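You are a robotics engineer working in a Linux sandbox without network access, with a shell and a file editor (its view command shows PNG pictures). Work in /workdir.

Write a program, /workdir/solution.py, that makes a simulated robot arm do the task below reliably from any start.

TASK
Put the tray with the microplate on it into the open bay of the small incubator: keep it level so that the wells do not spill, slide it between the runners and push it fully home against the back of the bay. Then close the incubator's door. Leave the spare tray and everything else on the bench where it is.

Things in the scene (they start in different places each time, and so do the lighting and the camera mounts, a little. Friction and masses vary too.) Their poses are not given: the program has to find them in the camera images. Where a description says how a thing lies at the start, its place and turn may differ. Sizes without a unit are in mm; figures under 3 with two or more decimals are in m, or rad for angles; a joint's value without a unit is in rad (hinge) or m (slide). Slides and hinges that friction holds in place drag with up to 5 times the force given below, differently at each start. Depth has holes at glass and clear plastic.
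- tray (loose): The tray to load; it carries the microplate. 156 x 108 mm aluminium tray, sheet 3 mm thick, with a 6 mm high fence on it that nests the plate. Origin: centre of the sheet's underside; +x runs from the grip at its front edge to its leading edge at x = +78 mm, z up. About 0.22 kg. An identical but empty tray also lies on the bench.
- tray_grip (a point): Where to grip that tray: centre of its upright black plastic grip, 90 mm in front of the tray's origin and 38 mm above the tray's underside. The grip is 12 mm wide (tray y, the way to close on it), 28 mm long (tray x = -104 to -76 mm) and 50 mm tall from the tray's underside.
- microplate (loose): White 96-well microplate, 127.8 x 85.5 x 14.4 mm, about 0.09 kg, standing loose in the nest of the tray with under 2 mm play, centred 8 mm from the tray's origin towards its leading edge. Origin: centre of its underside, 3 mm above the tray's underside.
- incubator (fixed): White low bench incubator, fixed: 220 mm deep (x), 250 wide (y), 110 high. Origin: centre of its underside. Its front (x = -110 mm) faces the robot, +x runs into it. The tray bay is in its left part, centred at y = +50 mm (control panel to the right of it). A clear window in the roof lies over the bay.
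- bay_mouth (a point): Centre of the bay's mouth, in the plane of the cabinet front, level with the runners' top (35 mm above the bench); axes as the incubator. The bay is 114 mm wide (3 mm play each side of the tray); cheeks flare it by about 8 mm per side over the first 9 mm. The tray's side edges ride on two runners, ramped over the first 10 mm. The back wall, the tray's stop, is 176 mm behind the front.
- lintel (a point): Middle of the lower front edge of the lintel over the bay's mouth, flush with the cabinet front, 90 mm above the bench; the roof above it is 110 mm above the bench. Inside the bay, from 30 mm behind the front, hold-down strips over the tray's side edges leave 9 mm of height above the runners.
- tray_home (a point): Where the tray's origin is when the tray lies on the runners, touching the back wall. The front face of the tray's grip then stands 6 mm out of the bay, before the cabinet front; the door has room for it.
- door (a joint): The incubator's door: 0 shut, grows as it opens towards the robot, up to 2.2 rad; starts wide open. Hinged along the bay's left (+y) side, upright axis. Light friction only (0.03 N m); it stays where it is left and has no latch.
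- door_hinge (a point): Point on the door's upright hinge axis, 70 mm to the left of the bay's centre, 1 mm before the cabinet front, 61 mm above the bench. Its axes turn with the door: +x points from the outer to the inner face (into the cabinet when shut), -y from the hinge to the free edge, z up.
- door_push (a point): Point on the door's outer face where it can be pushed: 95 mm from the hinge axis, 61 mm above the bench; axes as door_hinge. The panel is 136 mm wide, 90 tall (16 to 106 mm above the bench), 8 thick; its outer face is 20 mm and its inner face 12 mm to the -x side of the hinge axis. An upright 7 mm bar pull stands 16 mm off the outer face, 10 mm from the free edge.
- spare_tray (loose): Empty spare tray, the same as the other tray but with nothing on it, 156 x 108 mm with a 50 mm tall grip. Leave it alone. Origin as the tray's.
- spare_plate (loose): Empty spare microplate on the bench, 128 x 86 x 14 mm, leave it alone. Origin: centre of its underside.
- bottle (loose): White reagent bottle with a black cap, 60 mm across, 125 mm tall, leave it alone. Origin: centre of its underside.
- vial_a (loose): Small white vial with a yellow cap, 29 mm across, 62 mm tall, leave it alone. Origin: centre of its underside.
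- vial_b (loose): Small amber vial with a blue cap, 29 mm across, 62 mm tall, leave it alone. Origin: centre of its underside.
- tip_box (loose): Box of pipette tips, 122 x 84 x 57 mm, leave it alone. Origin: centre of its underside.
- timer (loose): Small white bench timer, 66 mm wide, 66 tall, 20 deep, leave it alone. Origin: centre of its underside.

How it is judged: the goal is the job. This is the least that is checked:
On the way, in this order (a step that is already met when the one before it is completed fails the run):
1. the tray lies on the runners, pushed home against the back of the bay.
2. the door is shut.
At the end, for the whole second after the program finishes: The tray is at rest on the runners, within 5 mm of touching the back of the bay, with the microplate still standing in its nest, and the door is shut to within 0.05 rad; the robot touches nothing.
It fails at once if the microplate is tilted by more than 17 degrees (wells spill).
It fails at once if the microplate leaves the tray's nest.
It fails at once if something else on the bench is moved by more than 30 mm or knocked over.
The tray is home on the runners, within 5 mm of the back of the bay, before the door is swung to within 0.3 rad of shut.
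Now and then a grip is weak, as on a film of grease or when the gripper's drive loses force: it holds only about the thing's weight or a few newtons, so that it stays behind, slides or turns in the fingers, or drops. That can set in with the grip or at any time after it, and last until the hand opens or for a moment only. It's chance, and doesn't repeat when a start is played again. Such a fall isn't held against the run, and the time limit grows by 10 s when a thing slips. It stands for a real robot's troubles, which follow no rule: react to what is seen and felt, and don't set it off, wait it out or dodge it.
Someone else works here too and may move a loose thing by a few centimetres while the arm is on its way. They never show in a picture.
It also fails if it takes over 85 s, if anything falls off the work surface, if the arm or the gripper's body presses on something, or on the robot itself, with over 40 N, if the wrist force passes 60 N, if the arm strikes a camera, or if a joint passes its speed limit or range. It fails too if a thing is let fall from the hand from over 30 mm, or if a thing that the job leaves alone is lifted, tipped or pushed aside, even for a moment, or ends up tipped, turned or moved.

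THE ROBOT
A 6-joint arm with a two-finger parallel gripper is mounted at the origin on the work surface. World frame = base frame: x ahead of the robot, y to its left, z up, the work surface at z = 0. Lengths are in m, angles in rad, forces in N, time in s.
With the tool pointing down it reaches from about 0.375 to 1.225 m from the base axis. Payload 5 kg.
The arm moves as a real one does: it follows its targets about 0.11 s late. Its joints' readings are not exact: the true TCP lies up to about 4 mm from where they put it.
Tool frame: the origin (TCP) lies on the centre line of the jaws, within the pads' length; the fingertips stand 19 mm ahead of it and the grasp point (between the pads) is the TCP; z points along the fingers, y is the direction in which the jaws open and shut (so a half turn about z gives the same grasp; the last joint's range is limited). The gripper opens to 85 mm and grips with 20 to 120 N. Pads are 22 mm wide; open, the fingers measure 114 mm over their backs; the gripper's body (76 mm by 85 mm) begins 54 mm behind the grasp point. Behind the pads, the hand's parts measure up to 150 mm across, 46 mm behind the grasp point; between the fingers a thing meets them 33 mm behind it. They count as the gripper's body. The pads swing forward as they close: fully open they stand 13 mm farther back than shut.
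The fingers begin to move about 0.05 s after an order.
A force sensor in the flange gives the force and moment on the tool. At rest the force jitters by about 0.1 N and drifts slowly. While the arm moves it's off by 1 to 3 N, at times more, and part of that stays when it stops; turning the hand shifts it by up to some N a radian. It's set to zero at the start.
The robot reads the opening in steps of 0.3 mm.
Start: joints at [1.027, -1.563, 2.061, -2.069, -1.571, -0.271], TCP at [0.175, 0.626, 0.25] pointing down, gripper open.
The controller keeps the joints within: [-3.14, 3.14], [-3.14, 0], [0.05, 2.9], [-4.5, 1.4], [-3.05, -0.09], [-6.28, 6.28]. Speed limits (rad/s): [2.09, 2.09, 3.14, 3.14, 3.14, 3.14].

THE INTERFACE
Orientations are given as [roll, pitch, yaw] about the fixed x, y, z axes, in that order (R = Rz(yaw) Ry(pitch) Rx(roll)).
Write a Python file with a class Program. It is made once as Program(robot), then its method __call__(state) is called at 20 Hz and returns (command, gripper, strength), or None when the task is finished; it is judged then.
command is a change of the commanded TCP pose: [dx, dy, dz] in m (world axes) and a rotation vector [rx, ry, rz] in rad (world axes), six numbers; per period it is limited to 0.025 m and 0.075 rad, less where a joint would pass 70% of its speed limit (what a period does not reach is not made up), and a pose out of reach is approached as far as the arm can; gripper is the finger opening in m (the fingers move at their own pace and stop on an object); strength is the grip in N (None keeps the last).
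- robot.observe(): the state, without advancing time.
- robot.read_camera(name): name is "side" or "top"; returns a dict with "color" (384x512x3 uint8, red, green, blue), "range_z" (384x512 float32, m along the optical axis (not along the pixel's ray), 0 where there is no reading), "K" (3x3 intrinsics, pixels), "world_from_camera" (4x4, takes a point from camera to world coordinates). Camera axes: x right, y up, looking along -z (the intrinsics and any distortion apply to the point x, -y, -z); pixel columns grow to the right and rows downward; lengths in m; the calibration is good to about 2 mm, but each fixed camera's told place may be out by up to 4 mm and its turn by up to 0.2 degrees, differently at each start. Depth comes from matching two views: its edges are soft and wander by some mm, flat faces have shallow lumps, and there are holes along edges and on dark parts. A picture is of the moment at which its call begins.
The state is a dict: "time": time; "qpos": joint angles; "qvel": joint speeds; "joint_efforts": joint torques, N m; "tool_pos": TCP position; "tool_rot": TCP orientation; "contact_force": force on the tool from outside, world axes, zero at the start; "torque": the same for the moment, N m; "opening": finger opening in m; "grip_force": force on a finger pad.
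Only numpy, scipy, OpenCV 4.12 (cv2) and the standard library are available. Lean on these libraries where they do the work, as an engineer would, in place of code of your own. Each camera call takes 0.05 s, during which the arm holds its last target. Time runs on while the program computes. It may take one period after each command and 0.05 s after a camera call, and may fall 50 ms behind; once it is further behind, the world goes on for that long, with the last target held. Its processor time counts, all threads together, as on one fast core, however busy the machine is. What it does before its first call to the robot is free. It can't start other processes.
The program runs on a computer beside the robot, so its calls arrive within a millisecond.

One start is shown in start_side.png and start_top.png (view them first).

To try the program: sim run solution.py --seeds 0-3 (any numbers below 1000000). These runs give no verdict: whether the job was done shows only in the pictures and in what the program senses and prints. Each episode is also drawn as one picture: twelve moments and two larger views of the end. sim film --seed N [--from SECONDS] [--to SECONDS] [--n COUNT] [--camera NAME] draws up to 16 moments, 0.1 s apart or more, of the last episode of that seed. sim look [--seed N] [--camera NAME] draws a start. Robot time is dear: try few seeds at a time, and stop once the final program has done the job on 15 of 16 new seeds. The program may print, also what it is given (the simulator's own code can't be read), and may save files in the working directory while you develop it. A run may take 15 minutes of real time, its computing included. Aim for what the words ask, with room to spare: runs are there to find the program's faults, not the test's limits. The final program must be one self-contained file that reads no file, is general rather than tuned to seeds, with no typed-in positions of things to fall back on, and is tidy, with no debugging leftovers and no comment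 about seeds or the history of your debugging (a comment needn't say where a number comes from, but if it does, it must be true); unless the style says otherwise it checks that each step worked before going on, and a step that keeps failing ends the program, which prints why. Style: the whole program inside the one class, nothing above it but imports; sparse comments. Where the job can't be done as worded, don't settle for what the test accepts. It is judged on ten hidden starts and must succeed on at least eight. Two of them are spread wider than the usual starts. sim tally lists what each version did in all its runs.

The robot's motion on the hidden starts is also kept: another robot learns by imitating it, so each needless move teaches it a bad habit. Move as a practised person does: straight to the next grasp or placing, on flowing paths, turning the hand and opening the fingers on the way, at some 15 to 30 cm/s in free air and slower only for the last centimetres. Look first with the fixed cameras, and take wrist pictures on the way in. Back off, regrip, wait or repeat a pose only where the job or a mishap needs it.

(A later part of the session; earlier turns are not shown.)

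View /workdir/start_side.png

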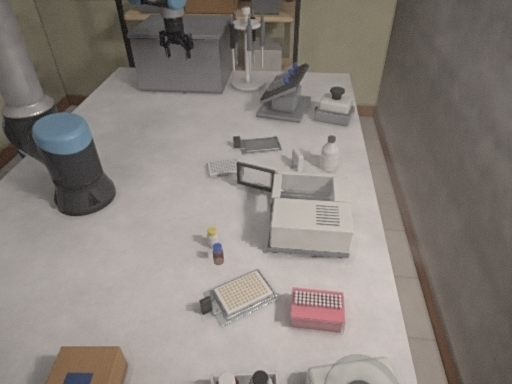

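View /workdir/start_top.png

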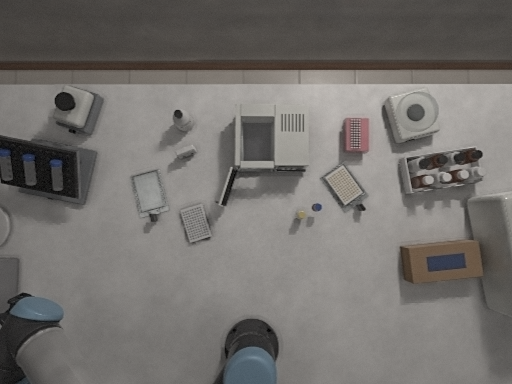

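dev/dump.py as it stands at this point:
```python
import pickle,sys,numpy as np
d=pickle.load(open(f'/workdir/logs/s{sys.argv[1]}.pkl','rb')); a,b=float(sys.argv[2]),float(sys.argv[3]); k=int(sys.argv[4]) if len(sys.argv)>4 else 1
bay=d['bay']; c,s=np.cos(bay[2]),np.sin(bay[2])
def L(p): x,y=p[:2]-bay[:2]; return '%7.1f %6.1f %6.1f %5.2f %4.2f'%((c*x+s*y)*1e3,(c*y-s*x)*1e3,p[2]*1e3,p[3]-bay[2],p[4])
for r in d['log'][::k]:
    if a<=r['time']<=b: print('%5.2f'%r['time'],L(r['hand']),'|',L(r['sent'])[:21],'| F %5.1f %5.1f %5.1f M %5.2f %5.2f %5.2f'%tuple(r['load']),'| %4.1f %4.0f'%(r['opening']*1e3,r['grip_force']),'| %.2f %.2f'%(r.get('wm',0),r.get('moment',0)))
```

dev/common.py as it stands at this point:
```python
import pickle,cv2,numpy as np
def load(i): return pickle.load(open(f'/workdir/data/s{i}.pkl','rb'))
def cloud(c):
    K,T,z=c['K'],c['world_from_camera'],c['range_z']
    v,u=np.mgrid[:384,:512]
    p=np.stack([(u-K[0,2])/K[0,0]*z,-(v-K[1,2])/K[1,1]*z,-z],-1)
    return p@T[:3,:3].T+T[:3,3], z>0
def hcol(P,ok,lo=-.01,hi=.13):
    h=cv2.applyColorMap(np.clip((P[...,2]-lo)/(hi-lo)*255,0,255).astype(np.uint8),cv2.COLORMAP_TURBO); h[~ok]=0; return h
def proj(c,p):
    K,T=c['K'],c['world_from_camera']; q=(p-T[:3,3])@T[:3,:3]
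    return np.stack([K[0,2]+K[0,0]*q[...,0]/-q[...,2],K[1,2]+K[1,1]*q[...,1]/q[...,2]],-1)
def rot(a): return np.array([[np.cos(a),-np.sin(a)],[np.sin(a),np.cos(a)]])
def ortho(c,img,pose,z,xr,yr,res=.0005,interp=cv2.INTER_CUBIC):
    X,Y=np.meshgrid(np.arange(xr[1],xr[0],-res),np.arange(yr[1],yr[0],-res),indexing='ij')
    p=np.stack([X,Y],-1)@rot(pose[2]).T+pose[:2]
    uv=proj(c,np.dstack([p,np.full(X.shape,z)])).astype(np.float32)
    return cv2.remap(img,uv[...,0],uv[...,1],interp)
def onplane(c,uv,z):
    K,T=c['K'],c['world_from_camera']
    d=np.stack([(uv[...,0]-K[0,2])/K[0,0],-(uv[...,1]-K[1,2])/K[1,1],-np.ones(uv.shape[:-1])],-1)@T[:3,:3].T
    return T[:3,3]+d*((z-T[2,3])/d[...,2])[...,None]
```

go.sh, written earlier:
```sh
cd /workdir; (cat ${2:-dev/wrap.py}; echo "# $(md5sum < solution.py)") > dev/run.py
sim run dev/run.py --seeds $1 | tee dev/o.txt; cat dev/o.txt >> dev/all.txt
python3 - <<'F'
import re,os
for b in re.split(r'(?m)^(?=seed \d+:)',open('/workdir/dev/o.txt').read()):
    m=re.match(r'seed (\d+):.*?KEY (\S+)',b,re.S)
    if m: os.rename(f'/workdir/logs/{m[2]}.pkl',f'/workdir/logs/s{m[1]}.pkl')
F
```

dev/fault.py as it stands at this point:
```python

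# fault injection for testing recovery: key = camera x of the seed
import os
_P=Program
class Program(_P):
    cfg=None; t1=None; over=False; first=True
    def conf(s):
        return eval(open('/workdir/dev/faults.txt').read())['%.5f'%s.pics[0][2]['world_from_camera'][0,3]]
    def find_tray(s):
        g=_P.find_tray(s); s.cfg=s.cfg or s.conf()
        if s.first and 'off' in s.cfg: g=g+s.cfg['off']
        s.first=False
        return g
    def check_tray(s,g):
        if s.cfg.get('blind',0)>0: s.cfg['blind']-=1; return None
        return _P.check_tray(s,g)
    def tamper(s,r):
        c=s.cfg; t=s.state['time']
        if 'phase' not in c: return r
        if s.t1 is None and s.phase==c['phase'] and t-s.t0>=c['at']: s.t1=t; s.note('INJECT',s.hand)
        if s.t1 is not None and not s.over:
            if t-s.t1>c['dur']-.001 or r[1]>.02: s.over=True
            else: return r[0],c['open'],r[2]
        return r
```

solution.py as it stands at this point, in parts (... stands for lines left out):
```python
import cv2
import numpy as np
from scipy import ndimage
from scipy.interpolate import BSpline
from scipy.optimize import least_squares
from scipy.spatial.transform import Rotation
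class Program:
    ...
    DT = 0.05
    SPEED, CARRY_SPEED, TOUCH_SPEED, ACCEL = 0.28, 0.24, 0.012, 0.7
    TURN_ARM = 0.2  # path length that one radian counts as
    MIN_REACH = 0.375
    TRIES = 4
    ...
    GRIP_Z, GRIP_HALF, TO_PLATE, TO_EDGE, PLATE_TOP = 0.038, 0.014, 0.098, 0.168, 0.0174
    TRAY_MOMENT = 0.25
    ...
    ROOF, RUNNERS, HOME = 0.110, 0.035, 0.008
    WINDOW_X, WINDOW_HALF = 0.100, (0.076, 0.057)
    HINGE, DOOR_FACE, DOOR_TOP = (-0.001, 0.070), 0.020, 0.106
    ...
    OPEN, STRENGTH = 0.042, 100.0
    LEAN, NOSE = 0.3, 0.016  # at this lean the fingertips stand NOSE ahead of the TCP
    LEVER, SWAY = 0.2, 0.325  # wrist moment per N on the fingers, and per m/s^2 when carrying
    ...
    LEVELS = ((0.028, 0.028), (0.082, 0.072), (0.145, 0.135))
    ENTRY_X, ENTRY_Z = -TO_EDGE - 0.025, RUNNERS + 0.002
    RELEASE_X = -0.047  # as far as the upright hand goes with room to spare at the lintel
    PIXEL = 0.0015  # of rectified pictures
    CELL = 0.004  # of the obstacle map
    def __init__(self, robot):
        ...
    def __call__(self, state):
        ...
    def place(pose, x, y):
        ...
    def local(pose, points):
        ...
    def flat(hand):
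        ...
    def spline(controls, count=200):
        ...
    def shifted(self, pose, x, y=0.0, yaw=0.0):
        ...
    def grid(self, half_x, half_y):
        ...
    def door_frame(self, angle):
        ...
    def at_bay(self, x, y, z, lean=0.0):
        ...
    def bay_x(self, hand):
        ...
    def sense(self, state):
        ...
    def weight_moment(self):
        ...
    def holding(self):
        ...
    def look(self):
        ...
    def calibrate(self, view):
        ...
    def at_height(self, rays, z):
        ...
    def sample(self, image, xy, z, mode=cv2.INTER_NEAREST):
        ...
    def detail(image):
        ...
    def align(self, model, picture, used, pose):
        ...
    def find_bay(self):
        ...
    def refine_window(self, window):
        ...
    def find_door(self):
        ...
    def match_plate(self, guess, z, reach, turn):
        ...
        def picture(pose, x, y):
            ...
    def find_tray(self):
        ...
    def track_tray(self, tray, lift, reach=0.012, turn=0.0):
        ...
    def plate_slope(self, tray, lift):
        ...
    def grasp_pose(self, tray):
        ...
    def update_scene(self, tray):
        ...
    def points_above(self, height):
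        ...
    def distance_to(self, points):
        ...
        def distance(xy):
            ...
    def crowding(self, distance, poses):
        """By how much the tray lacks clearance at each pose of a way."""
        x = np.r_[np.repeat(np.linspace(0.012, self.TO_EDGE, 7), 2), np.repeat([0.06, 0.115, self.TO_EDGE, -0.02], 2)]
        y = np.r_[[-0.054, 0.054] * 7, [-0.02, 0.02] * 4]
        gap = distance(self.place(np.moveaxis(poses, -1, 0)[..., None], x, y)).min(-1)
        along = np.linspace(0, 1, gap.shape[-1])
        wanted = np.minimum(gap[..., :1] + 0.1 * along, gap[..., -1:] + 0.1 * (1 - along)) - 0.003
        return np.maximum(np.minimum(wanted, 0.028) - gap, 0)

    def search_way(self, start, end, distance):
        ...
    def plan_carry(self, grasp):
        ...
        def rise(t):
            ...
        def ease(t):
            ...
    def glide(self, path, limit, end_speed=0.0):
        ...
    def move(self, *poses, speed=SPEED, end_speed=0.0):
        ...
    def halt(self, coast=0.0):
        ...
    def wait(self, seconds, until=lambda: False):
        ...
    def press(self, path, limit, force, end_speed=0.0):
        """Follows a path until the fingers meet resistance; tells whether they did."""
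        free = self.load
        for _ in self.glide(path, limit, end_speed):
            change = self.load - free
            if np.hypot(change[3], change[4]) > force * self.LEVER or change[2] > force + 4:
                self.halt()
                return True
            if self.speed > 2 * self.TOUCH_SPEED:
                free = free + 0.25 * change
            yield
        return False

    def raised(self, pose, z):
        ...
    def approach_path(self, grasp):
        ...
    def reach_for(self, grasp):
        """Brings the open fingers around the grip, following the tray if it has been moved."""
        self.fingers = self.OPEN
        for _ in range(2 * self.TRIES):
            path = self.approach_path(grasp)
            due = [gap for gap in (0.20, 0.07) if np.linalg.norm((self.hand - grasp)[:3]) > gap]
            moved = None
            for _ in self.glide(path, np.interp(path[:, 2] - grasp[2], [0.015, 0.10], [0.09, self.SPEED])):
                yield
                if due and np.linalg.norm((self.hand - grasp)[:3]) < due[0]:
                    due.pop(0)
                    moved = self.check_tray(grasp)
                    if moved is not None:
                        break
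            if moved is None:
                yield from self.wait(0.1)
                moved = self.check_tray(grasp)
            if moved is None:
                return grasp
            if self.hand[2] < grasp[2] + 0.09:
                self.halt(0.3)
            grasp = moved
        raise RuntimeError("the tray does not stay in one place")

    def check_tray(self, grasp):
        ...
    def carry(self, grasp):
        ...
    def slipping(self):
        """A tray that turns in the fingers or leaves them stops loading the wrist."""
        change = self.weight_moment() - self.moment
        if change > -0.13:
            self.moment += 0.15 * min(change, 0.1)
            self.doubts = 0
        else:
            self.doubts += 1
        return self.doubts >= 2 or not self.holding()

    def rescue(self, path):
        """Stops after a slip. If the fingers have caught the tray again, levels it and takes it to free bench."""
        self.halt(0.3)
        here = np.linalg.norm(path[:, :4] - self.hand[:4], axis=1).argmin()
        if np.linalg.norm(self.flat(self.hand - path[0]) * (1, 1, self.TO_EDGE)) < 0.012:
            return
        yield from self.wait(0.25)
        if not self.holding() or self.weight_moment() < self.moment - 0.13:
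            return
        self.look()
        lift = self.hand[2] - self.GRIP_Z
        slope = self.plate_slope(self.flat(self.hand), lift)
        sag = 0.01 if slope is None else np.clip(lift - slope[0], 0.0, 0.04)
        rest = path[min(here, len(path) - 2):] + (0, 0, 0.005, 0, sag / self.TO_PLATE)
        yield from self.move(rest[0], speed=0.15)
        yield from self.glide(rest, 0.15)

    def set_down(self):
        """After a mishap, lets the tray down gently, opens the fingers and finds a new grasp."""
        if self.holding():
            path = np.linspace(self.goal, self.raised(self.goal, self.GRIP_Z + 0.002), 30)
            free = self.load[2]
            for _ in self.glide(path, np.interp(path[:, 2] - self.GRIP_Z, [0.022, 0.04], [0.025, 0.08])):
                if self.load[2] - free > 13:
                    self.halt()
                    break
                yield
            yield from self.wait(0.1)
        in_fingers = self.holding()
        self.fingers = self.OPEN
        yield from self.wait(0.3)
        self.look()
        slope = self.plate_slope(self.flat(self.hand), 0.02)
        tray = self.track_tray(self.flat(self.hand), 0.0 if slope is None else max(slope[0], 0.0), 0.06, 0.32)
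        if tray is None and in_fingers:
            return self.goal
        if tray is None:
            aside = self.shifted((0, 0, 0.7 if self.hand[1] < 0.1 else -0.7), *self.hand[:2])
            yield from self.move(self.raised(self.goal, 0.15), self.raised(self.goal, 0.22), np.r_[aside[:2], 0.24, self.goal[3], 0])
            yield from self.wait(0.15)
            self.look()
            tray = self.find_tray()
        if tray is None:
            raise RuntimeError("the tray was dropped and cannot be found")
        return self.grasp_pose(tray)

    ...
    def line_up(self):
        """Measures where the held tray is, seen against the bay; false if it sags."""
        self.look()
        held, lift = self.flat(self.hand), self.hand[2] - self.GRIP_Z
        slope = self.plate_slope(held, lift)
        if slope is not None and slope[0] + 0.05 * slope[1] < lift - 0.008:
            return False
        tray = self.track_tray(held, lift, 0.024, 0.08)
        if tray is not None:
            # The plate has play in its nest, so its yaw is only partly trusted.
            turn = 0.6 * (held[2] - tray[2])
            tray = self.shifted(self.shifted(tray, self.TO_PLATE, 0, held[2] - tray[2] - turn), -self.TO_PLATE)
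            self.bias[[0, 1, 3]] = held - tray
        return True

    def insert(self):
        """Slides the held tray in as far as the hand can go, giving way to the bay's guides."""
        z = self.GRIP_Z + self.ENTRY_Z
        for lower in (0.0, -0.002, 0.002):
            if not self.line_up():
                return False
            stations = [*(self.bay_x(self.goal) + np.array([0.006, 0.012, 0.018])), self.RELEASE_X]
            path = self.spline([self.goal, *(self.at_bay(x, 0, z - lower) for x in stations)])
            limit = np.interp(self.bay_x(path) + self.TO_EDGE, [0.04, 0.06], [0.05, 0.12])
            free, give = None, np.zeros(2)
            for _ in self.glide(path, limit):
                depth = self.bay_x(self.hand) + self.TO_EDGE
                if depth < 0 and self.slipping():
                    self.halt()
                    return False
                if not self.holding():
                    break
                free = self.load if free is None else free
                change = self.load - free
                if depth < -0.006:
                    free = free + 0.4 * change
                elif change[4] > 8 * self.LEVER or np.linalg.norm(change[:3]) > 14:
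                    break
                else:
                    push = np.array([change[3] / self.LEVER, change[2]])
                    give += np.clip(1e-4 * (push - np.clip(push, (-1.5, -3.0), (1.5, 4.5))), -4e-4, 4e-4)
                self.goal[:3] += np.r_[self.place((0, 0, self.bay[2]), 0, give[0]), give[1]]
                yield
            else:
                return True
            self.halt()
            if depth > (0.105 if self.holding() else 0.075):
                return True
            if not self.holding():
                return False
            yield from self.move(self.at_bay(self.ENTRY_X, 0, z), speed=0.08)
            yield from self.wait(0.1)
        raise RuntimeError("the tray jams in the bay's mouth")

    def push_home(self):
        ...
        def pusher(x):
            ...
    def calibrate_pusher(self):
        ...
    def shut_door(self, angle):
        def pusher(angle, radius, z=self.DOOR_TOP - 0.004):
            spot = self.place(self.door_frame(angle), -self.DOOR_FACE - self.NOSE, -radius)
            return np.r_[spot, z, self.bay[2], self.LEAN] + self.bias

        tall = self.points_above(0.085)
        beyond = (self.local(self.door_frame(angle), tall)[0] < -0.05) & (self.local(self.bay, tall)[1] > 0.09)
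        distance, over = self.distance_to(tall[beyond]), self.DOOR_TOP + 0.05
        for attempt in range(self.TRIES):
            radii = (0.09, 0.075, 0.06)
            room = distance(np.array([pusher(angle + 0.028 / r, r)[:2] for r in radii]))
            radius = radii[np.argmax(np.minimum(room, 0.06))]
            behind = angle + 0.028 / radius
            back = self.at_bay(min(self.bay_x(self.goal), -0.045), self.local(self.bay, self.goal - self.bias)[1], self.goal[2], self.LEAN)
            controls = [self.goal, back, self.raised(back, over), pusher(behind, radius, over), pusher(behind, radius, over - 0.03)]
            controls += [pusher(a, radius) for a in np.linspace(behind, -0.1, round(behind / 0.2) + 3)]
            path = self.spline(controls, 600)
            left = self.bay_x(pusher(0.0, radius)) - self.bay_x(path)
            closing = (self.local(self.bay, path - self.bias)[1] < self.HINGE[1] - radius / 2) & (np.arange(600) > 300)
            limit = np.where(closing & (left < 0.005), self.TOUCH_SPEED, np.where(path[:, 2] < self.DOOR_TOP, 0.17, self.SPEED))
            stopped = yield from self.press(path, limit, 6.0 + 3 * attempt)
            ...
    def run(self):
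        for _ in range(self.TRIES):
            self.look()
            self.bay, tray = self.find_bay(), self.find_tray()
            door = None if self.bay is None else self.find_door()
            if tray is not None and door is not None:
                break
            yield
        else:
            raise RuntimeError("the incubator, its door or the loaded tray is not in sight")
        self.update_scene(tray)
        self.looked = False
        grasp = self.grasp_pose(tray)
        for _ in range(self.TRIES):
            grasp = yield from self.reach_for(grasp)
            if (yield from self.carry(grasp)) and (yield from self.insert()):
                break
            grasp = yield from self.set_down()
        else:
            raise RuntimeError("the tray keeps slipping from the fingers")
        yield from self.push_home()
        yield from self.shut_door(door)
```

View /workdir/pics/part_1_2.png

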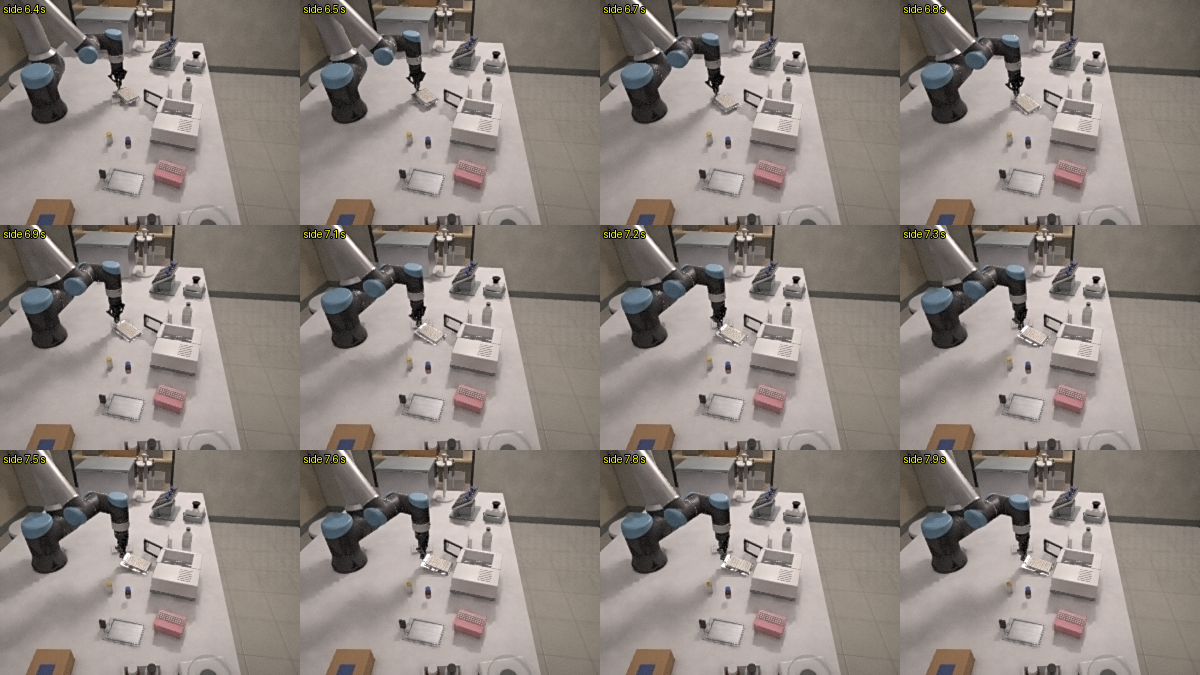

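```bash
cd /workdir; python3 - <<'E'
s=open('solution.py').read()
def rep(a,b):
    global s
    assert s.count(a)==1,(s.count(a),a)
    s=s.replace(a,b)
rep("return self.doubts >= 2 or not self.holding()","return self.doubts >= 2 or self.state[\"grip_force\"] < 0.5 * self.STRENGTH or not self.holding()")
rep('''        if not self.holding() or self.weight_moment() < self.moment - 0.13:
''','''        if self.state["grip_force"] < 0.5 * self.STRENGTH or not self.holding() or self.weight_moment() < self.moment - 0.13:
''')
rep("np.clip(lift - slope[0], 0.0, 0.04)","np.clip(lift - slope[0], 0.0, 0.025)")
rep('''        along = np.linspace(0, 1, gap.shape[-1])
        wanted = np.minimum(gap[..., :1] + 0.1 * along, gap[..., -1:] + 0.1 * (1 - along)) - 0.003
''','''        wanted = np.minimum(*(gap[..., end] + 0.3 * np.linalg.norm((poses - poses[..., end, :]) * (1, 1, 0.13), axis=-1)
                              for end in ([0], [-1]))) - 0.003
''')
rep("slope[0] + 0.05 * slope[1] < lift - 0.008:","abs(slope[0] - lift) > 0.004:")
rep("false if it sags.","false if it has shifted in the fingers.")
rep('''                if depth < 0 and self.slipping():
                    self.halt()
                    return False
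                if not self.holding():
                    break
''','''                slipped = self.slipping() if depth < 0 else not self.holding()
                if slipped:
                    break
''')
rep('''            yield from self.wait(0.1)
        raise RuntimeError("the tray jams''','''            yield from self.wait(0.1)
            if slipped:
                return False
        raise RuntimeError("the tray jams''')
rep('''            if np.hypot(change[3], change[4]) > force * self.LEVER or change[2] > force + 4:
''','''            allowed = force + 60 * self.speed  # a light thing met at speed gives a brief knock
            if np.hypot(change[3], change[4]) > allowed * self.LEVER or change[2] > allowed + 4:
''')
rep('''            limit = np.where(closing & (left < 0.005), self.TOUCH_SPEED, np.where(path[:, 2] < self.DOOR_TOP, 0.17, self.SPEED))
''','''            meeting = np.linalg.norm((path - pusher(angle, radius))[:, :3], axis=1) < 0.014
            limit = np.select([closing & (left < 0.005), meeting, path[:, 2] < self.DOOR_TOP],
                              [self.TOUCH_SPEED, 0.08, 0.17], self.SPEED)
''')
rep("        self.looked = False\n        grasp","        grasp")
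open('solution.py','w').write(s)
f=open('dev/fault.py').read()
f=f.replace("    def tamper","""    def line_up(s):
        o=_P.line_up(s)
        if 'bias' in s.cfg: s.bias+=s.cfg.pop('bias')
        return o
    def push_home(s):
        s.bias[2]=0
        yield from _P.push_home(s)
    def tamper""")
open('dev/fault.py','w').write(f)
E
cat dev/wrap.py dev/fault.py > dev/wrapf.py
cat > dev/faults.txt <<'E'
{'0.42957':dict(phase='carry',at=1.25,dur=9,open=.0119),
 '0.42881':dict(bias=(0,.007,-.004,0,0)),
 '0.41719':dict(bias=(0,-.005,.003,-.015,0)),
 '0.41990':dict(phase='carry',at=1.9,dur=.4,open=.019)}
E
bash dev/go.sh 1,2,5,7 dev/wrapf.py; sim tally | tail -2
```

```text
seed 1: ran (19.35 s)
  peaks (forces smoothed over 0.04 s; joint_speed as a share of its limit): {'wrist_N': 19.5, 'joint_speed': 0.41}
  printed:
    0.00   door 1.88
    0.00   slope 10.0 [-0.2 -0.5]
    0.00 phase reach_for [ 0.4878  0.2675  0.038  -0.0372  0.    ]
    1.75   track check_tray 0.71 [ 0.   0.1 -0. ]
    2.60   track check_tray 0.7 [ 0.1  0.4 -0.2]
    3.25   track check_tray 0.69 [ 0.1  0.3 -0.2]
    3.25 phase carry [ 0.4878  0.2675  0.038  -0.0372  0.    ]
    3.55   way 0.8759
    5.15 INJECT [ 0.3233  0.2947  0.0659 -1.0046 -0.0003]
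    5.25 phase rescue
    5.50 FAILED carry [ 0.3189  0.2742  0.066  -1.1097 -0.0001] 0.019 0.0
    5.50 phase set_down
    5.80   slope 20.0 [14.1 -1.6]
    5.80   track set_down 0.75 [-6.4  0.2  0.7]
    5.80   slope 10.0 [14.2 -1.4]
    5.80   track grasp_pose 0.77 [ 0.1  0.1 -0.1]
    5.80 phase reach_for [ 0.3166  0.28    0.0545 -1.0973 -0.0241]
    6.20   track check_tray 0.75 [-0.5  0.1 -0. ]
    6.20   track grasp_pose 0.75 [ 0.2 -0.1 -0. ]
    6.20 phase carry [ 0.3166  0.28    0.0545 -1.0973 -0.0241]
    6.50   way 0.4471
    8.80 phase insert
    8.80   slope 36.9 [37.  -0.6]
    8.80   track line_up 0.59 [-0.4 -1.5 -0.4]
    11.05 phase push_home
    12.90   press False x -44.82
    12.90   track calibrate_pusher 0.55 [-1.5 -0.5 -0.3]
    13.70   press True x -22.0636
    13.85   track push_home 0.67 [-0.5 -0.7 -0.5]
    13.85 phase shut_door 1.88
    17.35   press True x -36.8968
    18.00   door -0.02
    KEY 0.41990
seed 2: ran (18.75 s)
  peaks (forces smoothed over 0.04 s; joint_speed as a share of its limit): {'wrist_N': 21.95, 'joint_speed': 0.38}
  printed:
    0.00   door 1.98
    0.00   slope 10.0 [-0.8 -0.3]
    0.00 phase reach_for [ 0.4389  0.366   0.038  -0.6494  0.    ]
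    1.65   track check_tray 0.7 [-0.1 -0.1  0. ]
    2.60   track check_tray 0.7 [-0.1 -0.1 -0. ]
    3.20   track check_tray 0.79 [-0.   0.1 -0. ]
    3.20 phase carry [ 0.4389  0.366   0.038  -0.6494  0.    ]
    3.50   way 0.4856
    4.45 INJECT [ 0.3648  0.2816  0.066  -0.8154 -0.0004]
    4.55 phase rescue
    4.80 FAILED carry [ 0.3518  0.2529  0.066  -0.8246 -0.0003] 0.012 4.7835
    4.80 phase set_down
    5.85   slope 20.0 [14.7 -2.6]
    5.85   track set_down 0.7 [2.4 0.2 0. ]
    5.85   slope 10.0 [14.7 -2.4]
    5.85   track grasp_pose 0.73 [ 0.  -0.1  0. ]
    5.85 phase reach_for [ 0.3546  0.2513  0.0568 -0.8231 -0.0426]
    6.20   track check_tray 0.7 [-0.9  0.1 -0. ]
    6.20   track grasp_pose 0.72 [-0. -0.  0.]
    6.20 phase carry [ 0.3546  0.2513  0.0568 -0.8231 -0.0426]
    6.50   way 0.2865
    8.10 phase insert
    8.10   slope 36.8 [37.4  1.1]
    8.10   track line_up 0.58 [-1.1 -3.7  0.1]
    10.40 phase push_home
    12.25   press False x -44.8093
    12.25   track calibrate_pusher 0.61 [ 3.8 -0.   0.2]
    13.00   press True x -21.4283
    13.15   track push_home 0.64 [0.2 0.  0.7]
    13.15 phase shut_door 1.98
    16.75   press True x -36.2606
    17.40   door 0.01
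    KEY 0.42957
seed 5: ran (14.05 s)
  peaks (forces smoothed over 0.04 s; joint_speed as a share of its limit): {'wrist_N': 28.01, 'joint_speed': 0.3}
  printed:
    0.00   door 1.73
    0.00   slope 10.0 [-0.5  0.6]
    0.00 phase reach_for [ 0.4128 -0.3353  0.038  -0.4774  0.    ]
    3.65   track check_tray 0.58 [-0.1  0.5 -0.2]
    4.50   track check_tray 0.7 [-0.  -0.5  0.2]
    5.15   track check_tray 0.69 [-0.  -0.4  0.2]
    5.15 phase carry [ 0.4128 -0.3353  0.038  -0.4774  0.    ]
    5.45   way None
    5.60   way 0.4144
    8.00 phase insert
    8.00   slope 37.0 [37.2 -1.5]
    8.00   track line_up 0.64 [ 2.5 -2.1 -0.4]
    9.50   slope 32.7 [31.5 -1.3]
    9.50   track line_up 0.66 [ 2.6 -2.1 -0.5]
    11.15   slope 32.8 [31.8 -0.6]
    11.15   track line_up 0.64 [ 2.4 -2.2 -0.5]
    Stopped: the tray jams in the bay's mouth
    KEY 0.42881
seed 7: ran (17.2 s)
  peaks (forces smoothed over 0.04 s; joint_speed as a share of its limit): {'wrist_N': 21.23, 'joint_speed': 0.4}
  printed:
    0.00   door 1.94
    0.00   slope 10.0 [0.2 0.3]
    0.00 phase reach_for [0.3412 0.3477 0.038  0.346  0.    ]
    1.20   track check_tray 0.76 [0.  0.1 0. ]
    2.00   track check_tray 0.75 [0. 0. 0.]
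    2.65   track check_tray 0.74 [-0. -0.  0.]
    2.65 phase carry [0.3412 0.3477 0.038  0.346  0.    ]
    2.95   way 0.4344
    5.20 phase insert
    5.20   slope 36.8 [36.7 -1.6]
    5.20   track line_up 0.67 [ 0.5 -3.5 -0.4]
    6.60   slope 39.7 [40.1 -2.3]
    6.60   track line_up 0.65 [ 0.4 -3.4 -0.1]
    8.85 phase push_home
    10.70   press False x -44.7852
    10.70   track calibrate_pusher 0.63 [-7.3 -0.4 -0.1]
    11.45   press True x -23.6366
    11.60   track push_home 0.64 [-2.  -0.7 -0.9]
    11.60 phase shut_door 1.94
    15.20   press True x -36.6913
    15.85   door 0.0
    KEY 0.41719
seed 1 drawn, picture: /workdir/pics/film_29_1.png
seed 2 drawn, picture: /workdir/pics/film_29_2.png
seed 5 drawn, picture: /workdir/pics/film_29_5.png
seed 7 drawn, picture: /workdir/pics/film_29_7.png
4 run
version 7, dev/run.py: 4 runs, on seeds 1-2,5,7; peak wrist force 28 N, highest fall 4 mm, largest shift of a thing to be left alone 4 mm
The program as it stands hasn't run.
```

```bash
cd /workdir; python3 dev/dump.py 5 8.3 9.0; echo; python3 dev/dump.py 5 9.9 10.6; echo; python3 dev/dump.py 5 11.6 12.3;  echo; python3 dev/dump.py 7 5.5 6.2; echo; python3 dev/dump.py 2 4.4 6.8;
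cat > dev/t6.py <<'E'
import sys; sys.path.insert(0,'/workdir')
from common import *
from solution import Program
np.set_printoptions(precision=1,suppress=True)
class R:
    def read_camera(s,n): return s.v
for i in sys.argv[1].split(','):
    d=pickle.load(open(f'logs/s{i}.pkl','rb')); r=R(); r.v=d['pics'][0][2]; p=Program(r); p.look()
    c=[]; mp=p.match_plate
    def f(*a): o=mp(*a); c.append(o); return o
    p.match_plate=f; g=p.find_tray(); sp=[o[1] for o in c if o[0]>.5 and np.hypot(*(o[1]-g)[:2])>.11][0]
    for t,n,v in d['pics']:
        r.v=v; p.look(); sc,q=mp(sp,.0144,.02,.12)
        if sc>.45: print(i,round(t,2),round(sc,2),(q-sp)*[1000,1000,57.3])
E
python3 dev/t6.py 1,2
```

```text
 8.30  -188.4    6.1   72.2  0.00 -0.00 |  -181.6    9.3   71.0 | F   5.0  -1.4  -2.7 M -0.06  0.02 -0.12 | 10.6   97 | -0.02 -0.03
 8.35  -186.6    7.5   71.5  0.00 -0.00 |  -179.1    9.3   71.0 | F   5.3  -1.3  -3.3 M -0.02  0.02 -0.12 | 10.6   97 | -0.01 -0.02
 8.40  -184.4    8.5   71.1  0.00 -0.00 |  -176.6    9.3   71.0 | F   5.0  -1.4  -4.2 M -0.03 -0.00 -0.12 | 10.6   97 | -0.02 -0.02
 8.45  -182.1    9.0   70.9  0.00 -0.00 |  -174.1    9.3   71.0 | F   5.2  -1.2  -3.4 M -0.04  0.01 -0.12 | 10.6   97 | -0.03 -0.02
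 8.50  -179.7    9.2   70.8  0.00 -0.00 |  -171.6    9.3   71.0 | F   4.8  -1.3  -3.1 M -0.05 -0.01 -0.13 | 10.6   97 | -0.01 -0.02
 8.55  -177.2    9.3   70.8  0.00 -0.00 |  -169.1    9.3   71.0 | F   5.2  -0.8  -3.4 M -0.07 -0.01 -0.13 | 10.6   97 | -0.02 -0.02
 8.60  -174.7    9.3   70.8  0.00 -0.00 |  -166.6    9.3   71.0 | F   4.8  -0.5  -2.8 M -0.08 -0.00 -0.12 | 10.6   97 | -0.02 -0.02
 8.65  -172.2    9.3   70.8  0.00 -0.00 |  -164.1    9.3   71.0 | F   5.5  -1.1  -3.3 M -0.08 -0.02 -0.13 | 10.6   97 | -0.00 -0.02
 8.70  -169.7    9.3   70.8  0.00 -0.00 |  -161.6    9.3   71.0 | F   6.1  -1.9  -3.4 M -0.08 -0.01 -0.12 | 10.6   97 | -0.02 -0.02
 8.75  -167.2    9.3   70.8  0.00 -0.00 |  -159.1    9.3   71.0 | F   5.9  -1.7  -3.2 M -0.08 -0.00 -0.11 | 10.6   97 | -0.01 -0.02
 8.80  -164.7    9.3   70.8  0.00 -0.00 |  -156.6    9.3   71.0 | F   5.3  -1.0  -3.1 M -0.08  0.01 -0.11 | 10.6   97 | 0.00 -0.02
 8.85  -162.2    9.3   70.8  0.00 -0.00 |  -163.2    9.3   70.8 | F  -1.4  -3.3  -0.1 M -0.40  1.69  0.01 | 10.6   98 | 0.01 -0.02
 8.90  -160.8    9.3   70.4  0.00 -0.00 |  -166.0    9.3   70.8 | F -12.1  -5.5   3.6 M -1.02  4.27  0.15 | 10.6   99 | 1.83 -0.02
 8.95  -161.2    9.3   70.5  0.00 -0.00 |  -170.0    9.3   70.8 | F   5.5  -0.2  -0.4 M  0.29 -0.39  0.11 | 10.6   98 | 4.50 -0.02
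 9.00  -163.2    9.3   70.7  0.00 -0.00 |  -174.0    9.3   70.8 | F   5.9  -2.4  -2.9 M -0.19 -0.20 -0.17 | 10.6   97 | -0.17 -0.02

 9.90  -185.7    2.8   72.7  0.01 -0.00 |  -177.8    2.4   73.0 | F   4.4  -0.9  -2.9 M -0.10 -0.00 -0.13 | 10.6   97 | -0.01 -0.03
 9.95  -183.3    2.6   72.7  0.01 -0.00 |  -175.3    2.4   73.0 | F   4.5  -1.7  -3.4 M -0.11 -0.03 -0.13 | 10.6   97 | -0.01 -0.03
10.00  -180.8    2.5   72.8  0.01 -0.00 |  -172.8    2.4   73.0 | F   4.4  -1.6  -2.9 M -0.09 -0.02 -0.13 | 10.6   97 | -0.03 -0.03
10.05  -178.3    2.5   72.8  0.01 -0.00 |  -170.3    2.4   73.0 | F   4.6  -1.6  -2.6 M -0.09 -0.02 -0.13 | 10.6   97 | -0.02 -0.03
10.10  -175.8    2.5   72.8  0.01 -0.00 |  -167.8    2.4   73.0 | F   4.6  -1.1  -2.8 M -0.09 -0.02 -0.13 | 10.6   97 | -0.02 -0.03
10.15  -173.3    2.5   72.8  0.01 -0.00 |  -165.3    2.4   73.0 | F   4.9  -1.5  -3.0 M -0.09 -0.03 -0.13 | 10.6   97 | -0.02 -0.02
10.20  -170.8    2.5   72.8  0.01 -0.00 |  -162.8    2.4   73.0 | F   4.8  -1.4  -3.5 M -0.07 -0.00 -0.13 | 10.6   97 | -0.03 -0.02
10.25  -168.3    2.4   72.8  0.01 -0.00 |  -160.3    2.4   73.0 | F   4.7  -2.3  -3.7 M -0.09 -0.00 -0.12 | 10.6   97 | -0.01 -0.02
10.30  -165.8    2.4   72.8  0.01 -0.00 |  -157.8    2.4   73.0 | F   4.6  -1.7  -4.2 M -0.09 -0.03 -0.13 | 10.6   97 | -0.00 -0.02
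10.35  -163.3    2.5   72.8  0.01 -0.00 |  -155.3    2.4   73.0 | F   4.2  -1.1  -2.9 M -0.08 -0.01 -0.13 | 10.6   97 | -0.03 -0.02
10.40  -160.8    2.5   72.8  0.01 -0.00 |  -152.8    2.4   73.0 | F   4.2  -1.6  -3.3 M -0.09 -0.00 -0.13 | 10.6   97 | -0.01 -0.02
10.45  -158.3    2.5   72.8  0.01 -0.00 |  -159.4    2.5   72.7 | F  -7.0   1.0   2.1 M  0.56  3.10 -0.25 | 10.6   98 | -0.00 -0.02
10.50  -156.5    2.5   72.6  0.01 -0.00 |  -162.2    2.4   72.6 | F   6.5  -0.7  -0.4 M  0.04 -0.74 -0.10 | 10.6   98 | 3.19 -0.02
10.55  -156.5    2.3   72.9  0.01 -0.00 |  -166.1    2.4   72.4 | F   6.8  -1.5  -1.1 M -0.02 -0.70 -0.15 | 10.6   98 | -0.51 -0.02
10.60  -159.0    2.4   72.8  0.01 -0.00 |  -170.1    2.4   72.2 | F   5.8  -1.5  -2.1 M -0.18 -0.44 -0.13 | 10.6   98 | -0.37 -0.02

11.60  -180.4    2.5   68.8  0.00 -0.00 |  -172.4    2.5   69.0 | F   4.3  -0.7  -3.0 M -0.07 -0.01 -0.13 | 10.6   98 | -0.02 -0.02
11.65  -177.9    2.5   68.8  0.00 -0.00 |  -169.9    2.5   69.0 | F   5.6  -1.5  -2.7 M -0.07  0.00 -0.12 | 10.6   98 | -0.01 -0.02
11.70  -175.4    2.5   68.8  0.00 -0.00 |  -167.4    2.5   69.0 | F   4.8  -1.4  -2.5 M -0.07 -0.01 -0.12 | 10.6   98 | -0.00 -0.02
11.75  -172.9    2.5   68.8  0.00 -0.00 |  -164.9    2.5   69.0 | F   3.9  -2.3  -4.0 M -0.10  0.02 -0.10 | 10.6   98 | -0.01 -0.02
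11.80  -170.4    2.5   68.8  0.00 -0.00 |  -162.4    2.5   69.0 | F   3.9  -2.4  -3.2 M -0.09  0.02 -0.11 | 10.6   98 | 0.02 -0.02
11.85  -167.9    2.5   68.8  0.00 -0.00 |  -159.9    2.5   69.0 | F   4.8  -2.1  -2.6 M -0.08 -0.00 -0.12 | 10.6   98 | 0.02 -0.02
11.90  -165.4    2.5   68.8  0.00 -0.00 |  -157.4    2.5   69.0 | F   2.8  -2.5  -0.5 M -0.10  0.20 -0.13 | 10.6   98 | -0.00 -0.02
11.95  -162.8    2.5   68.8  0.00 -0.00 |  -154.9    2.5   69.1 | F  -0.0  -1.7   2.4 M -0.09  0.39 -0.13 | 10.6   98 | 0.19 -0.02
12.00  -160.3    2.5   68.9  0.00 -0.00 |  -152.4    2.5   69.5 | F  -1.9  -1.9   5.8 M -0.07  0.61 -0.12 | 10.6   99 | 0.39 -0.02
12.05  -158.4    2.6   68.6  0.00 -0.00 |  -159.5    2.6   68.7 | F -23.7  -3.0  10.6 M -0.88  5.41 -0.27 | 10.6  100 | 0.69 -0.02
12.10  -156.7    2.6   68.6  0.00 -0.00 |  -162.3    2.6   68.9 | F   8.8  -0.9   5.7 M  0.14 -2.13  0.01 | 10.6   99 | 5.43 -0.02
12.15  -155.9    2.4   69.4  0.00 0.00 |  -166.2    2.6   69.1 | F   8.2  -1.7   4.1 M  0.12 -1.70 -0.11 | 10.6   98 | -2.00 -0.02
12.20  -158.5    2.4   69.4  0.00 0.00 |  -170.2    2.6   69.4 | F   7.7  -1.8   3.3 M  0.06 -1.49 -0.14 | 10.6   98 | -1.27 -0.02
12.25  -162.1    2.5   69.2  0.00 -0.00 |  -174.2    2.6   69.6 | F   6.0  -1.4  -0.7 M -0.07 -0.34 -0.14 | 10.6   98 | -1.36 -0.02
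12.30  -166.2    2.6   69.1  0.00 -0.00 |  -178.2    2.5   69.9 | F   4.5  -0.7  -3.7 M -0.10  0.03 -0.14 | 10.6   98 | -0.28 -0.02

 5.50  -185.8   -0.9   77.3 -0.01 -0.00 |  -177.9   -1.2   78.0 | F  -1.2  -4.4  -2.5 M -0.06  0.29 -0.05 | 10.3   97 | 0.27 0.28
 5.55  -183.3   -1.1   77.6 -0.01 -0.00 |  -175.4   -1.2   78.0 | F  -1.2  -4.9  -2.7 M -0.14  0.30 -0.02 | 10.3   97 | 0.28 0.28
 5.60  -180.8   -1.2   77.7 -0.01 -0.00 |  -172.9   -1.2   78.0 | F  -0.8  -4.6  -3.6 M -0.10  0.28 -0.04 | 10.3   97 | 0.30 0.29
 5.65  -178.4   -1.2   77.8 -0.01 -0.00 |  -170.4   -1.2   78.0 | F  -1.0  -5.3  -3.1 M -0.12  0.28 -0.05 | 10.3   97 | 0.28 0.28
 5.70  -175.9   -1.2   77.8 -0.01 -0.00 |  -167.9   -1.2   78.0 | F  -0.2  -5.2  -3.8 M -0.05  0.27 -0.03 | 10.3   97 | 0.27 0.28
 5.75  -173.4   -1.2   77.8 -0.01 -0.00 |  -165.4   -1.2   78.0 | F  -1.1  -4.8  -2.3 M -0.07  0.28 -0.03 | 10.3   97 | 0.27 0.28
 5.80  -170.9   -1.2   77.8 -0.01 -0.00 |  -162.9   -1.2   78.0 | F  -1.5  -5.1  -2.9 M -0.12  0.27 -0.05 | 10.3   97 | 0.28 0.28
 5.85  -168.4   -1.2   77.8 -0.01 -0.00 |  -160.4   -1.2   78.0 | F  -1.6  -5.0  -2.0 M -0.07  0.28 -0.03 | 10.3   97 | 0.27 0.28
 5.90  -165.9   -1.2   77.8 -0.01 -0.00 |  -157.9   -1.2   78.0 | F  -1.2  -4.6  -2.7 M -0.06  0.26 -0.05 | 10.3   97 | 0.28 0.28
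 5.95  -163.4   -1.2   77.8 -0.01 -0.00 |  -155.4   -1.1   78.0 | F  -5.1  -3.1  -2.8 M  0.56  1.22  0.16 | 10.3   98 | 0.27 0.28
 6.00  -161.4   -1.0   77.5 -0.01 -0.00 |  -162.4   -1.0   77.5 | F  -9.4   0.6  -2.2 M  1.62  2.80  0.51 | 10.3   98 | 1.28 0.28
 6.05  -159.4   -0.9   77.5 -0.01 -0.00 |  -165.2   -1.0   77.6 | F  -0.8  -0.8  -5.1 M  1.04  0.42  0.52 | 10.3   98 | 2.81 0.28
 6.10  -159.6   -1.0   77.7 -0.01 -0.00 |  -169.2   -1.1   77.6 | F   1.2  -1.9  -1.9 M  0.99 -0.28  0.62 | 10.3   98 | 0.70 0.28
 6.15  -162.2   -0.9   77.6 -0.01 -0.00 |  -173.2   -1.1   77.7 | F   1.0  -1.5  -3.1 M  0.79  0.00  0.48 | 10.3   98 | 0.03 0.28
 6.20  -165.7   -1.0   77.4 -0.01 -0.00 |  -177.2   -1.1   77.7 | F   0.3  -4.1  -2.6 M -0.06  0.19 -0.03 | 10.3   98 | 0.12 0.28

 4.40  -289.0  250.8   66.0 -0.64 -0.00 |  -301.6  216.9   66.0 | F  -4.2  -3.9  -4.2 M  0.06  0.35 -0.02 | 10.3   97 | 0.29 0.27
 4.45  -293.7  239.9   66.0 -0.65 -0.00 |  -303.6  205.1   66.0 | F  -4.4  -2.3  -3.6 M  0.01  0.38 -0.05 | 10.3   97 | 0.26 0.27
 4.50  -297.6  228.8   66.0 -0.66 -0.00 |  -304.3  193.2   66.0 | F  -6.2  -3.7  -1.6 M -0.05  0.38 -0.04 | 10.3   97 | 0.27 0.27
 4.55  -300.6  217.3   66.0 -0.66 -0.00 |  -301.7  210.1   66.0 | F  -3.7  -3.7  -2.9 M -0.18  0.10 -0.09 | 12.0    7 | 0.26 0.27
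 4.60  -302.6  206.9   65.9 -0.66 -0.00 |  -301.7  210.1   66.0 | F  -4.6  -9.8  -0.7 M -1.09  0.53 -0.06 | 12.0    6 | 0.09 0.27
 4.65  -303.1  205.3   65.7 -0.66 -0.00 |  -301.7  210.1   66.0 | F  -1.5  -6.4  -1.5 M -0.59 -0.23 -0.17 | 12.0    6 | 1.09 0.27
 4.70  -302.4  207.4   65.9 -0.66 -0.00 |  -301.7  210.1   66.0 | F  -2.4  -3.4  -0.7 M  0.13 -0.03 -0.04 | 12.0    5 | -0.07 0.27
 4.75  -301.9  208.8   66.0 -0.66 -0.00 |  -301.7  210.1   66.0 | F  -2.7  -3.1  -1.8 M  0.08  0.00 -0.06 | 12.0    5 | -0.05 0.27
 4.80  -301.8  209.5   66.0 -0.66 -0.00 |  -301.7  210.1   64.9 | F  -2.4  -3.5  -1.8 M -0.02 -0.05 -0.08 | 12.0    5 | -0.02 0.27
 4.85  -301.8  209.8   65.9 -0.66 -0.00 |  -301.7  210.1   63.1 | F  -2.3  -3.6  -1.7 M -0.07 -0.08 -0.08 | 12.0    5 | -0.07 0.27
 4.90  -301.8  210.0   65.5 -0.66 -0.00 |  -301.7  210.1   61.4 | F  -3.0  -4.2  -0.5 M -0.10 -0.01 -0.09 | 12.0    5 | -0.09 0.27
 4.95  -301.7  210.0   64.4 -0.66 -0.00 |  -301.7  210.1   60.1 | F  -3.3  -3.9  -0.7 M -0.04  0.00 -0.07 | 12.0    5 | -0.02 0.27
 5.00  -301.8  210.1   63.0 -0.66 -0.00 |  -301.7  210.1   58.8 | F  -3.4  -3.8  -1.6 M -0.00  0.02 -0.06 | 12.0    5 | 0.00 0.27
 5.05  -301.8  210.1   61.6 -0.66 -0.00 |  -301.7  210.1   57.5 | F  -3.7  -4.0  -0.6 M  0.00  0.04 -0.05 | 12.0    5 | 0.02 0.27
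 5.10  -301.8  210.0   60.2 -0.66 -0.00 |  -301.7  210.1   56.3 | F  -2.5  -3.5  -1.1 M  0.01  0.03 -0.04 | 12.0    5 | 0.03 0.27
 5.15  -301.8  210.0   58.9 -0.66 -0.00 |  -301.7  210.1   55.0 | F  -3.2  -4.3  -0.6 M  0.00  0.05 -0.04 | 12.0    5 | 0.03 0.27
 5.20  -301.8  210.0   57.6 -0.66 -0.00 |  -301.7  210.1   53.8 | F  -3.5  -3.4  -1.0 M  0.00  0.05 -0.05 | 12.0    5 | 0.05 0.27
 5.25  -301.8  210.1   56.4 -0.66 -0.00 |  -301.7  210.1   52.5 | F  -3.4  -3.4  -0.1 M -0.00  0.07 -0.04 | 12.0    5 | 0.05 0.27
 5.30  -301.8  210.0   55.1 -0.66 -0.00 |  -301.7  210.1   51.3 | F  -3.8  -3.5  -0.7 M -0.01  0.07 -0.05 | 12.0    5 | 0.07 0.27
 5.35  -301.8  210.0   53.9 -0.66 -0.00 |  -301.7  210.1   50.0 | F  -3.8  -3.5   0.0 M  0.00  0.09 -0.04 | 12.0    5 | 0.07 0.27
 5.40  -301.8  210.1   52.6 -0.66 -0.00 |  -301.7  210.1   48.8 | F  -5.7  -4.3   7.7 M -0.20  0.56 -0.02 | 12.0    8 | 0.08 0.27
 5.45  -301.5  210.3   51.6 -0.66 -0.00 |  -301.5  210.3   51.6 | F  -6.4  -3.2  14.0 M -0.18  0.78 -0.07 | 12.0   14 | 0.54 0.27
 5.50  -301.1  210.4   50.9 -0.66 0.00 |  -301.5  210.3   51.6 | F  -8.2  -3.2  16.9 M -0.18  1.01 -0.09 | 12.0   19 | 0.78 0.27
 5.55  -301.1  210.4   51.0 -0.66 0.00 |  -301.5  210.3   51.6 | F  -3.1  -5.8  11.0 M -0.89 -0.20 -0.13 | 12.0   17 | 1.03 0.27
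 5.60  -301.1  210.3   51.4 -0.66 0.00 |  -301.5  210.3   51.6 | F  -2.9  -4.1   5.8 M -0.44 -0.13 -0.09 | 12.0   13 | -0.20 0.27
 5.65  -301.3  210.3   51.5 -0.66 0.00 |  -301.5  210.3   51.6 | F  -3.1  -3.5  -0.1 M  0.02 -0.01 -0.03 | 18.0    0 | -0.10 0.27
 5.70  -301.4  210.3   51.6 -0.66 0.00 |  -301.5  210.3   51.6 | F  -2.7  -3.6   0.7 M  0.02 -0.00 -0.04 | 25.3    0 | -0.02 0.27
 5.75  -301.4  210.3   51.6 -0.66 -0.00 |  -301.5  210.3   51.6 | F  -2.5  -3.9   0.4 M  0.02 -0.01 -0.04 | 32.6    0 | -0.01 0.27
 5.80  -301.4  210.3   51.6 -0.66 -0.00 |  -301.5  210.3   51.6 | F  -2.6  -3.7   0.6 M  0.03 -0.01 -0.03 | 40.3    0 | -0.01 0.27
 5.85  -301.4  210.3   51.6 -0.66 -0.00 |  -300.3  209.5   51.9 | F  -2.6  -3.9   0.3 M  0.03 -0.02 -0.04 | 41.9    0 | -0.01 0.27
 5.95  -301.4  210.2   51.6 -0.66 -0.00 |  -299.3  208.8   53.3 | F  -4.0  -3.8   0.2 M  0.02  0.10 -0.04 | 41.9    0 | -0.02 0.27
 6.00  -301.2  209.9   51.7 -0.66 -0.01 |  -298.8  208.4   55.4 | F  -3.5  -3.7  -0.3 M  0.02  0.07 -0.04 | 41.9    0 | 0.07 0.27
 6.05  -300.5  209.4   52.3 -0.66 -0.02 |  -298.8  208.4   56.8 | F  -3.8  -4.1   0.3 M  0.03 -0.07 -0.04 | 41.9    0 | 0.01 0.27
 6.10  -299.7  208.9   53.6 -0.66 -0.03 |  -298.8  208.4   56.8 | F  -2.7  -3.4  -0.6 M  0.04 -0.15 -0.04 | 41.9    0 | -0.08 0.27
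 6.15  -299.1  208.7   55.1 -0.66 -0.04 |  -298.8  208.4   56.8 | F  -3.0  -3.0   0.0 M  0.04 -0.15 -0.05 | 41.9    0 | -0.12 0.27
 6.20  -298.8  208.5   56.1 -0.66 -0.04 |  -298.8  208.4   56.8 | F  -2.4  -2.8  -0.3 M  0.05 -0.13 -0.04 | 41.9    0 | -0.11 0.12
 6.30  -298.7  208.4   56.8 -0.66 -0.04 |  -298.8  208.4   56.8 | F  -2.2  -3.2  -0.7 M  0.04 -0.10 -0.03 | 41.9    0 | -0.10 0.12
 6.35  -298.7  208.4   56.8 -0.66 -0.04 |  -298.8  208.4   56.8 | F  -2.8  -3.3  -0.4 M  0.05 -0.10 -0.03 | 36.2    0 | -0.10 0.12
 6.40  -298.7  208.4   56.9 -0.66 -0.04 |  -298.8  208.4   56.8 | F  -2.6  -3.9  -0.5 M  0.04 -0.10 -0.03 | 28.8    0 | -0.10 0.12
 6.45  -298.8  208.4   56.8 -0.66 -0.04 |  -298.8  208.4   56.8 | F  -2.5  -3.6  -0.2 M  0.04 -0.11 -0.03 | 21.2    0 | -0.09 0.12
 6.50  -298.8  208.4   56.8 -0.66 -0.04 |  -298.8  208.4   56.8 | F  -2.5  -3.8  -0.9 M  0.04 -0.10 -0.03 | 13.6    0 | -0.11 0.12
 6.55  -298.7  208.5   57.0 -0.66 -0.04 |  -298.8  208.3   57.6 | F  -3.4  -5.3   6.8 M -0.78  0.17 -0.11 | 10.1   98 | -0.11 0.12
 6.60  -298.7  208.4   57.0 -0.66 -0.04 |  -298.7  207.2   59.5 | F  -2.8  -5.7   4.2 M -0.60 -0.04 -0.11 | 10.1   98 | 0.17 0.12
 6.65  -298.7  208.3   57.3 -0.66 -0.04 |  -298.3  204.0   61.7 | F  -2.5  -3.5  -3.6 M  0.03  0.05 -0.04 | 10.1   97 | -0.04 0.12
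 6.70  -298.9  207.7   58.1 -0.66 -0.04 |  -297.6  198.6   63.7 | F  -3.0  -2.4  -5.2 M  0.13  0.27 -0.02 | 10.1   97 | 0.02 0.12
 6.75  -298.7  205.9   59.6 -0.66 -0.03 |  -296.3  191.0   65.2 | F  -3.3  -1.3  -4.2 M  0.18  0.33 -0.02 | 10.1   98 | 0.15 0.12
 6.80  -298.3  202.6   61.4 -0.67 -0.02 |  -294.2  181.9   66.0 | F  -3.6  -0.6  -4.0 M  0.21  0.40 -0.01 | 10.1   98 | 0.18 0.13
1 0.0 0.77 [-0.1  0.5 -0. ]
1 1.75 0.73 [-0.   0.5 -0.1]
1 8.8 0.76 [-0.1 -0.3  0.5]
1 12.9 0.76 [-0.1 -0.3  0.5]
1 13.85 0.76 [-0.1 -0.3  0.5]
1 18.0 0.76 [-0.1 -0.3  0.5]
2 0.0 0.78 [-0.1  0.4 -0. ]
2 1.65 0.7 [-0.1  0.4 -0.1]
2 2.6 0.54 [-0.1  0.5 -0.1]
2 3.2 0.53 [-0.2  0.4  0.1]
2 8.1 0.67 [-0.1 -0.1  3. ]
2 12.25 0.66 [-0.  -0.1  3.1]
2 13.15 0.67 [-0.1 -0.   3. ]
2 17.4 0.63 [-0.1 -0.1  3. ]
```

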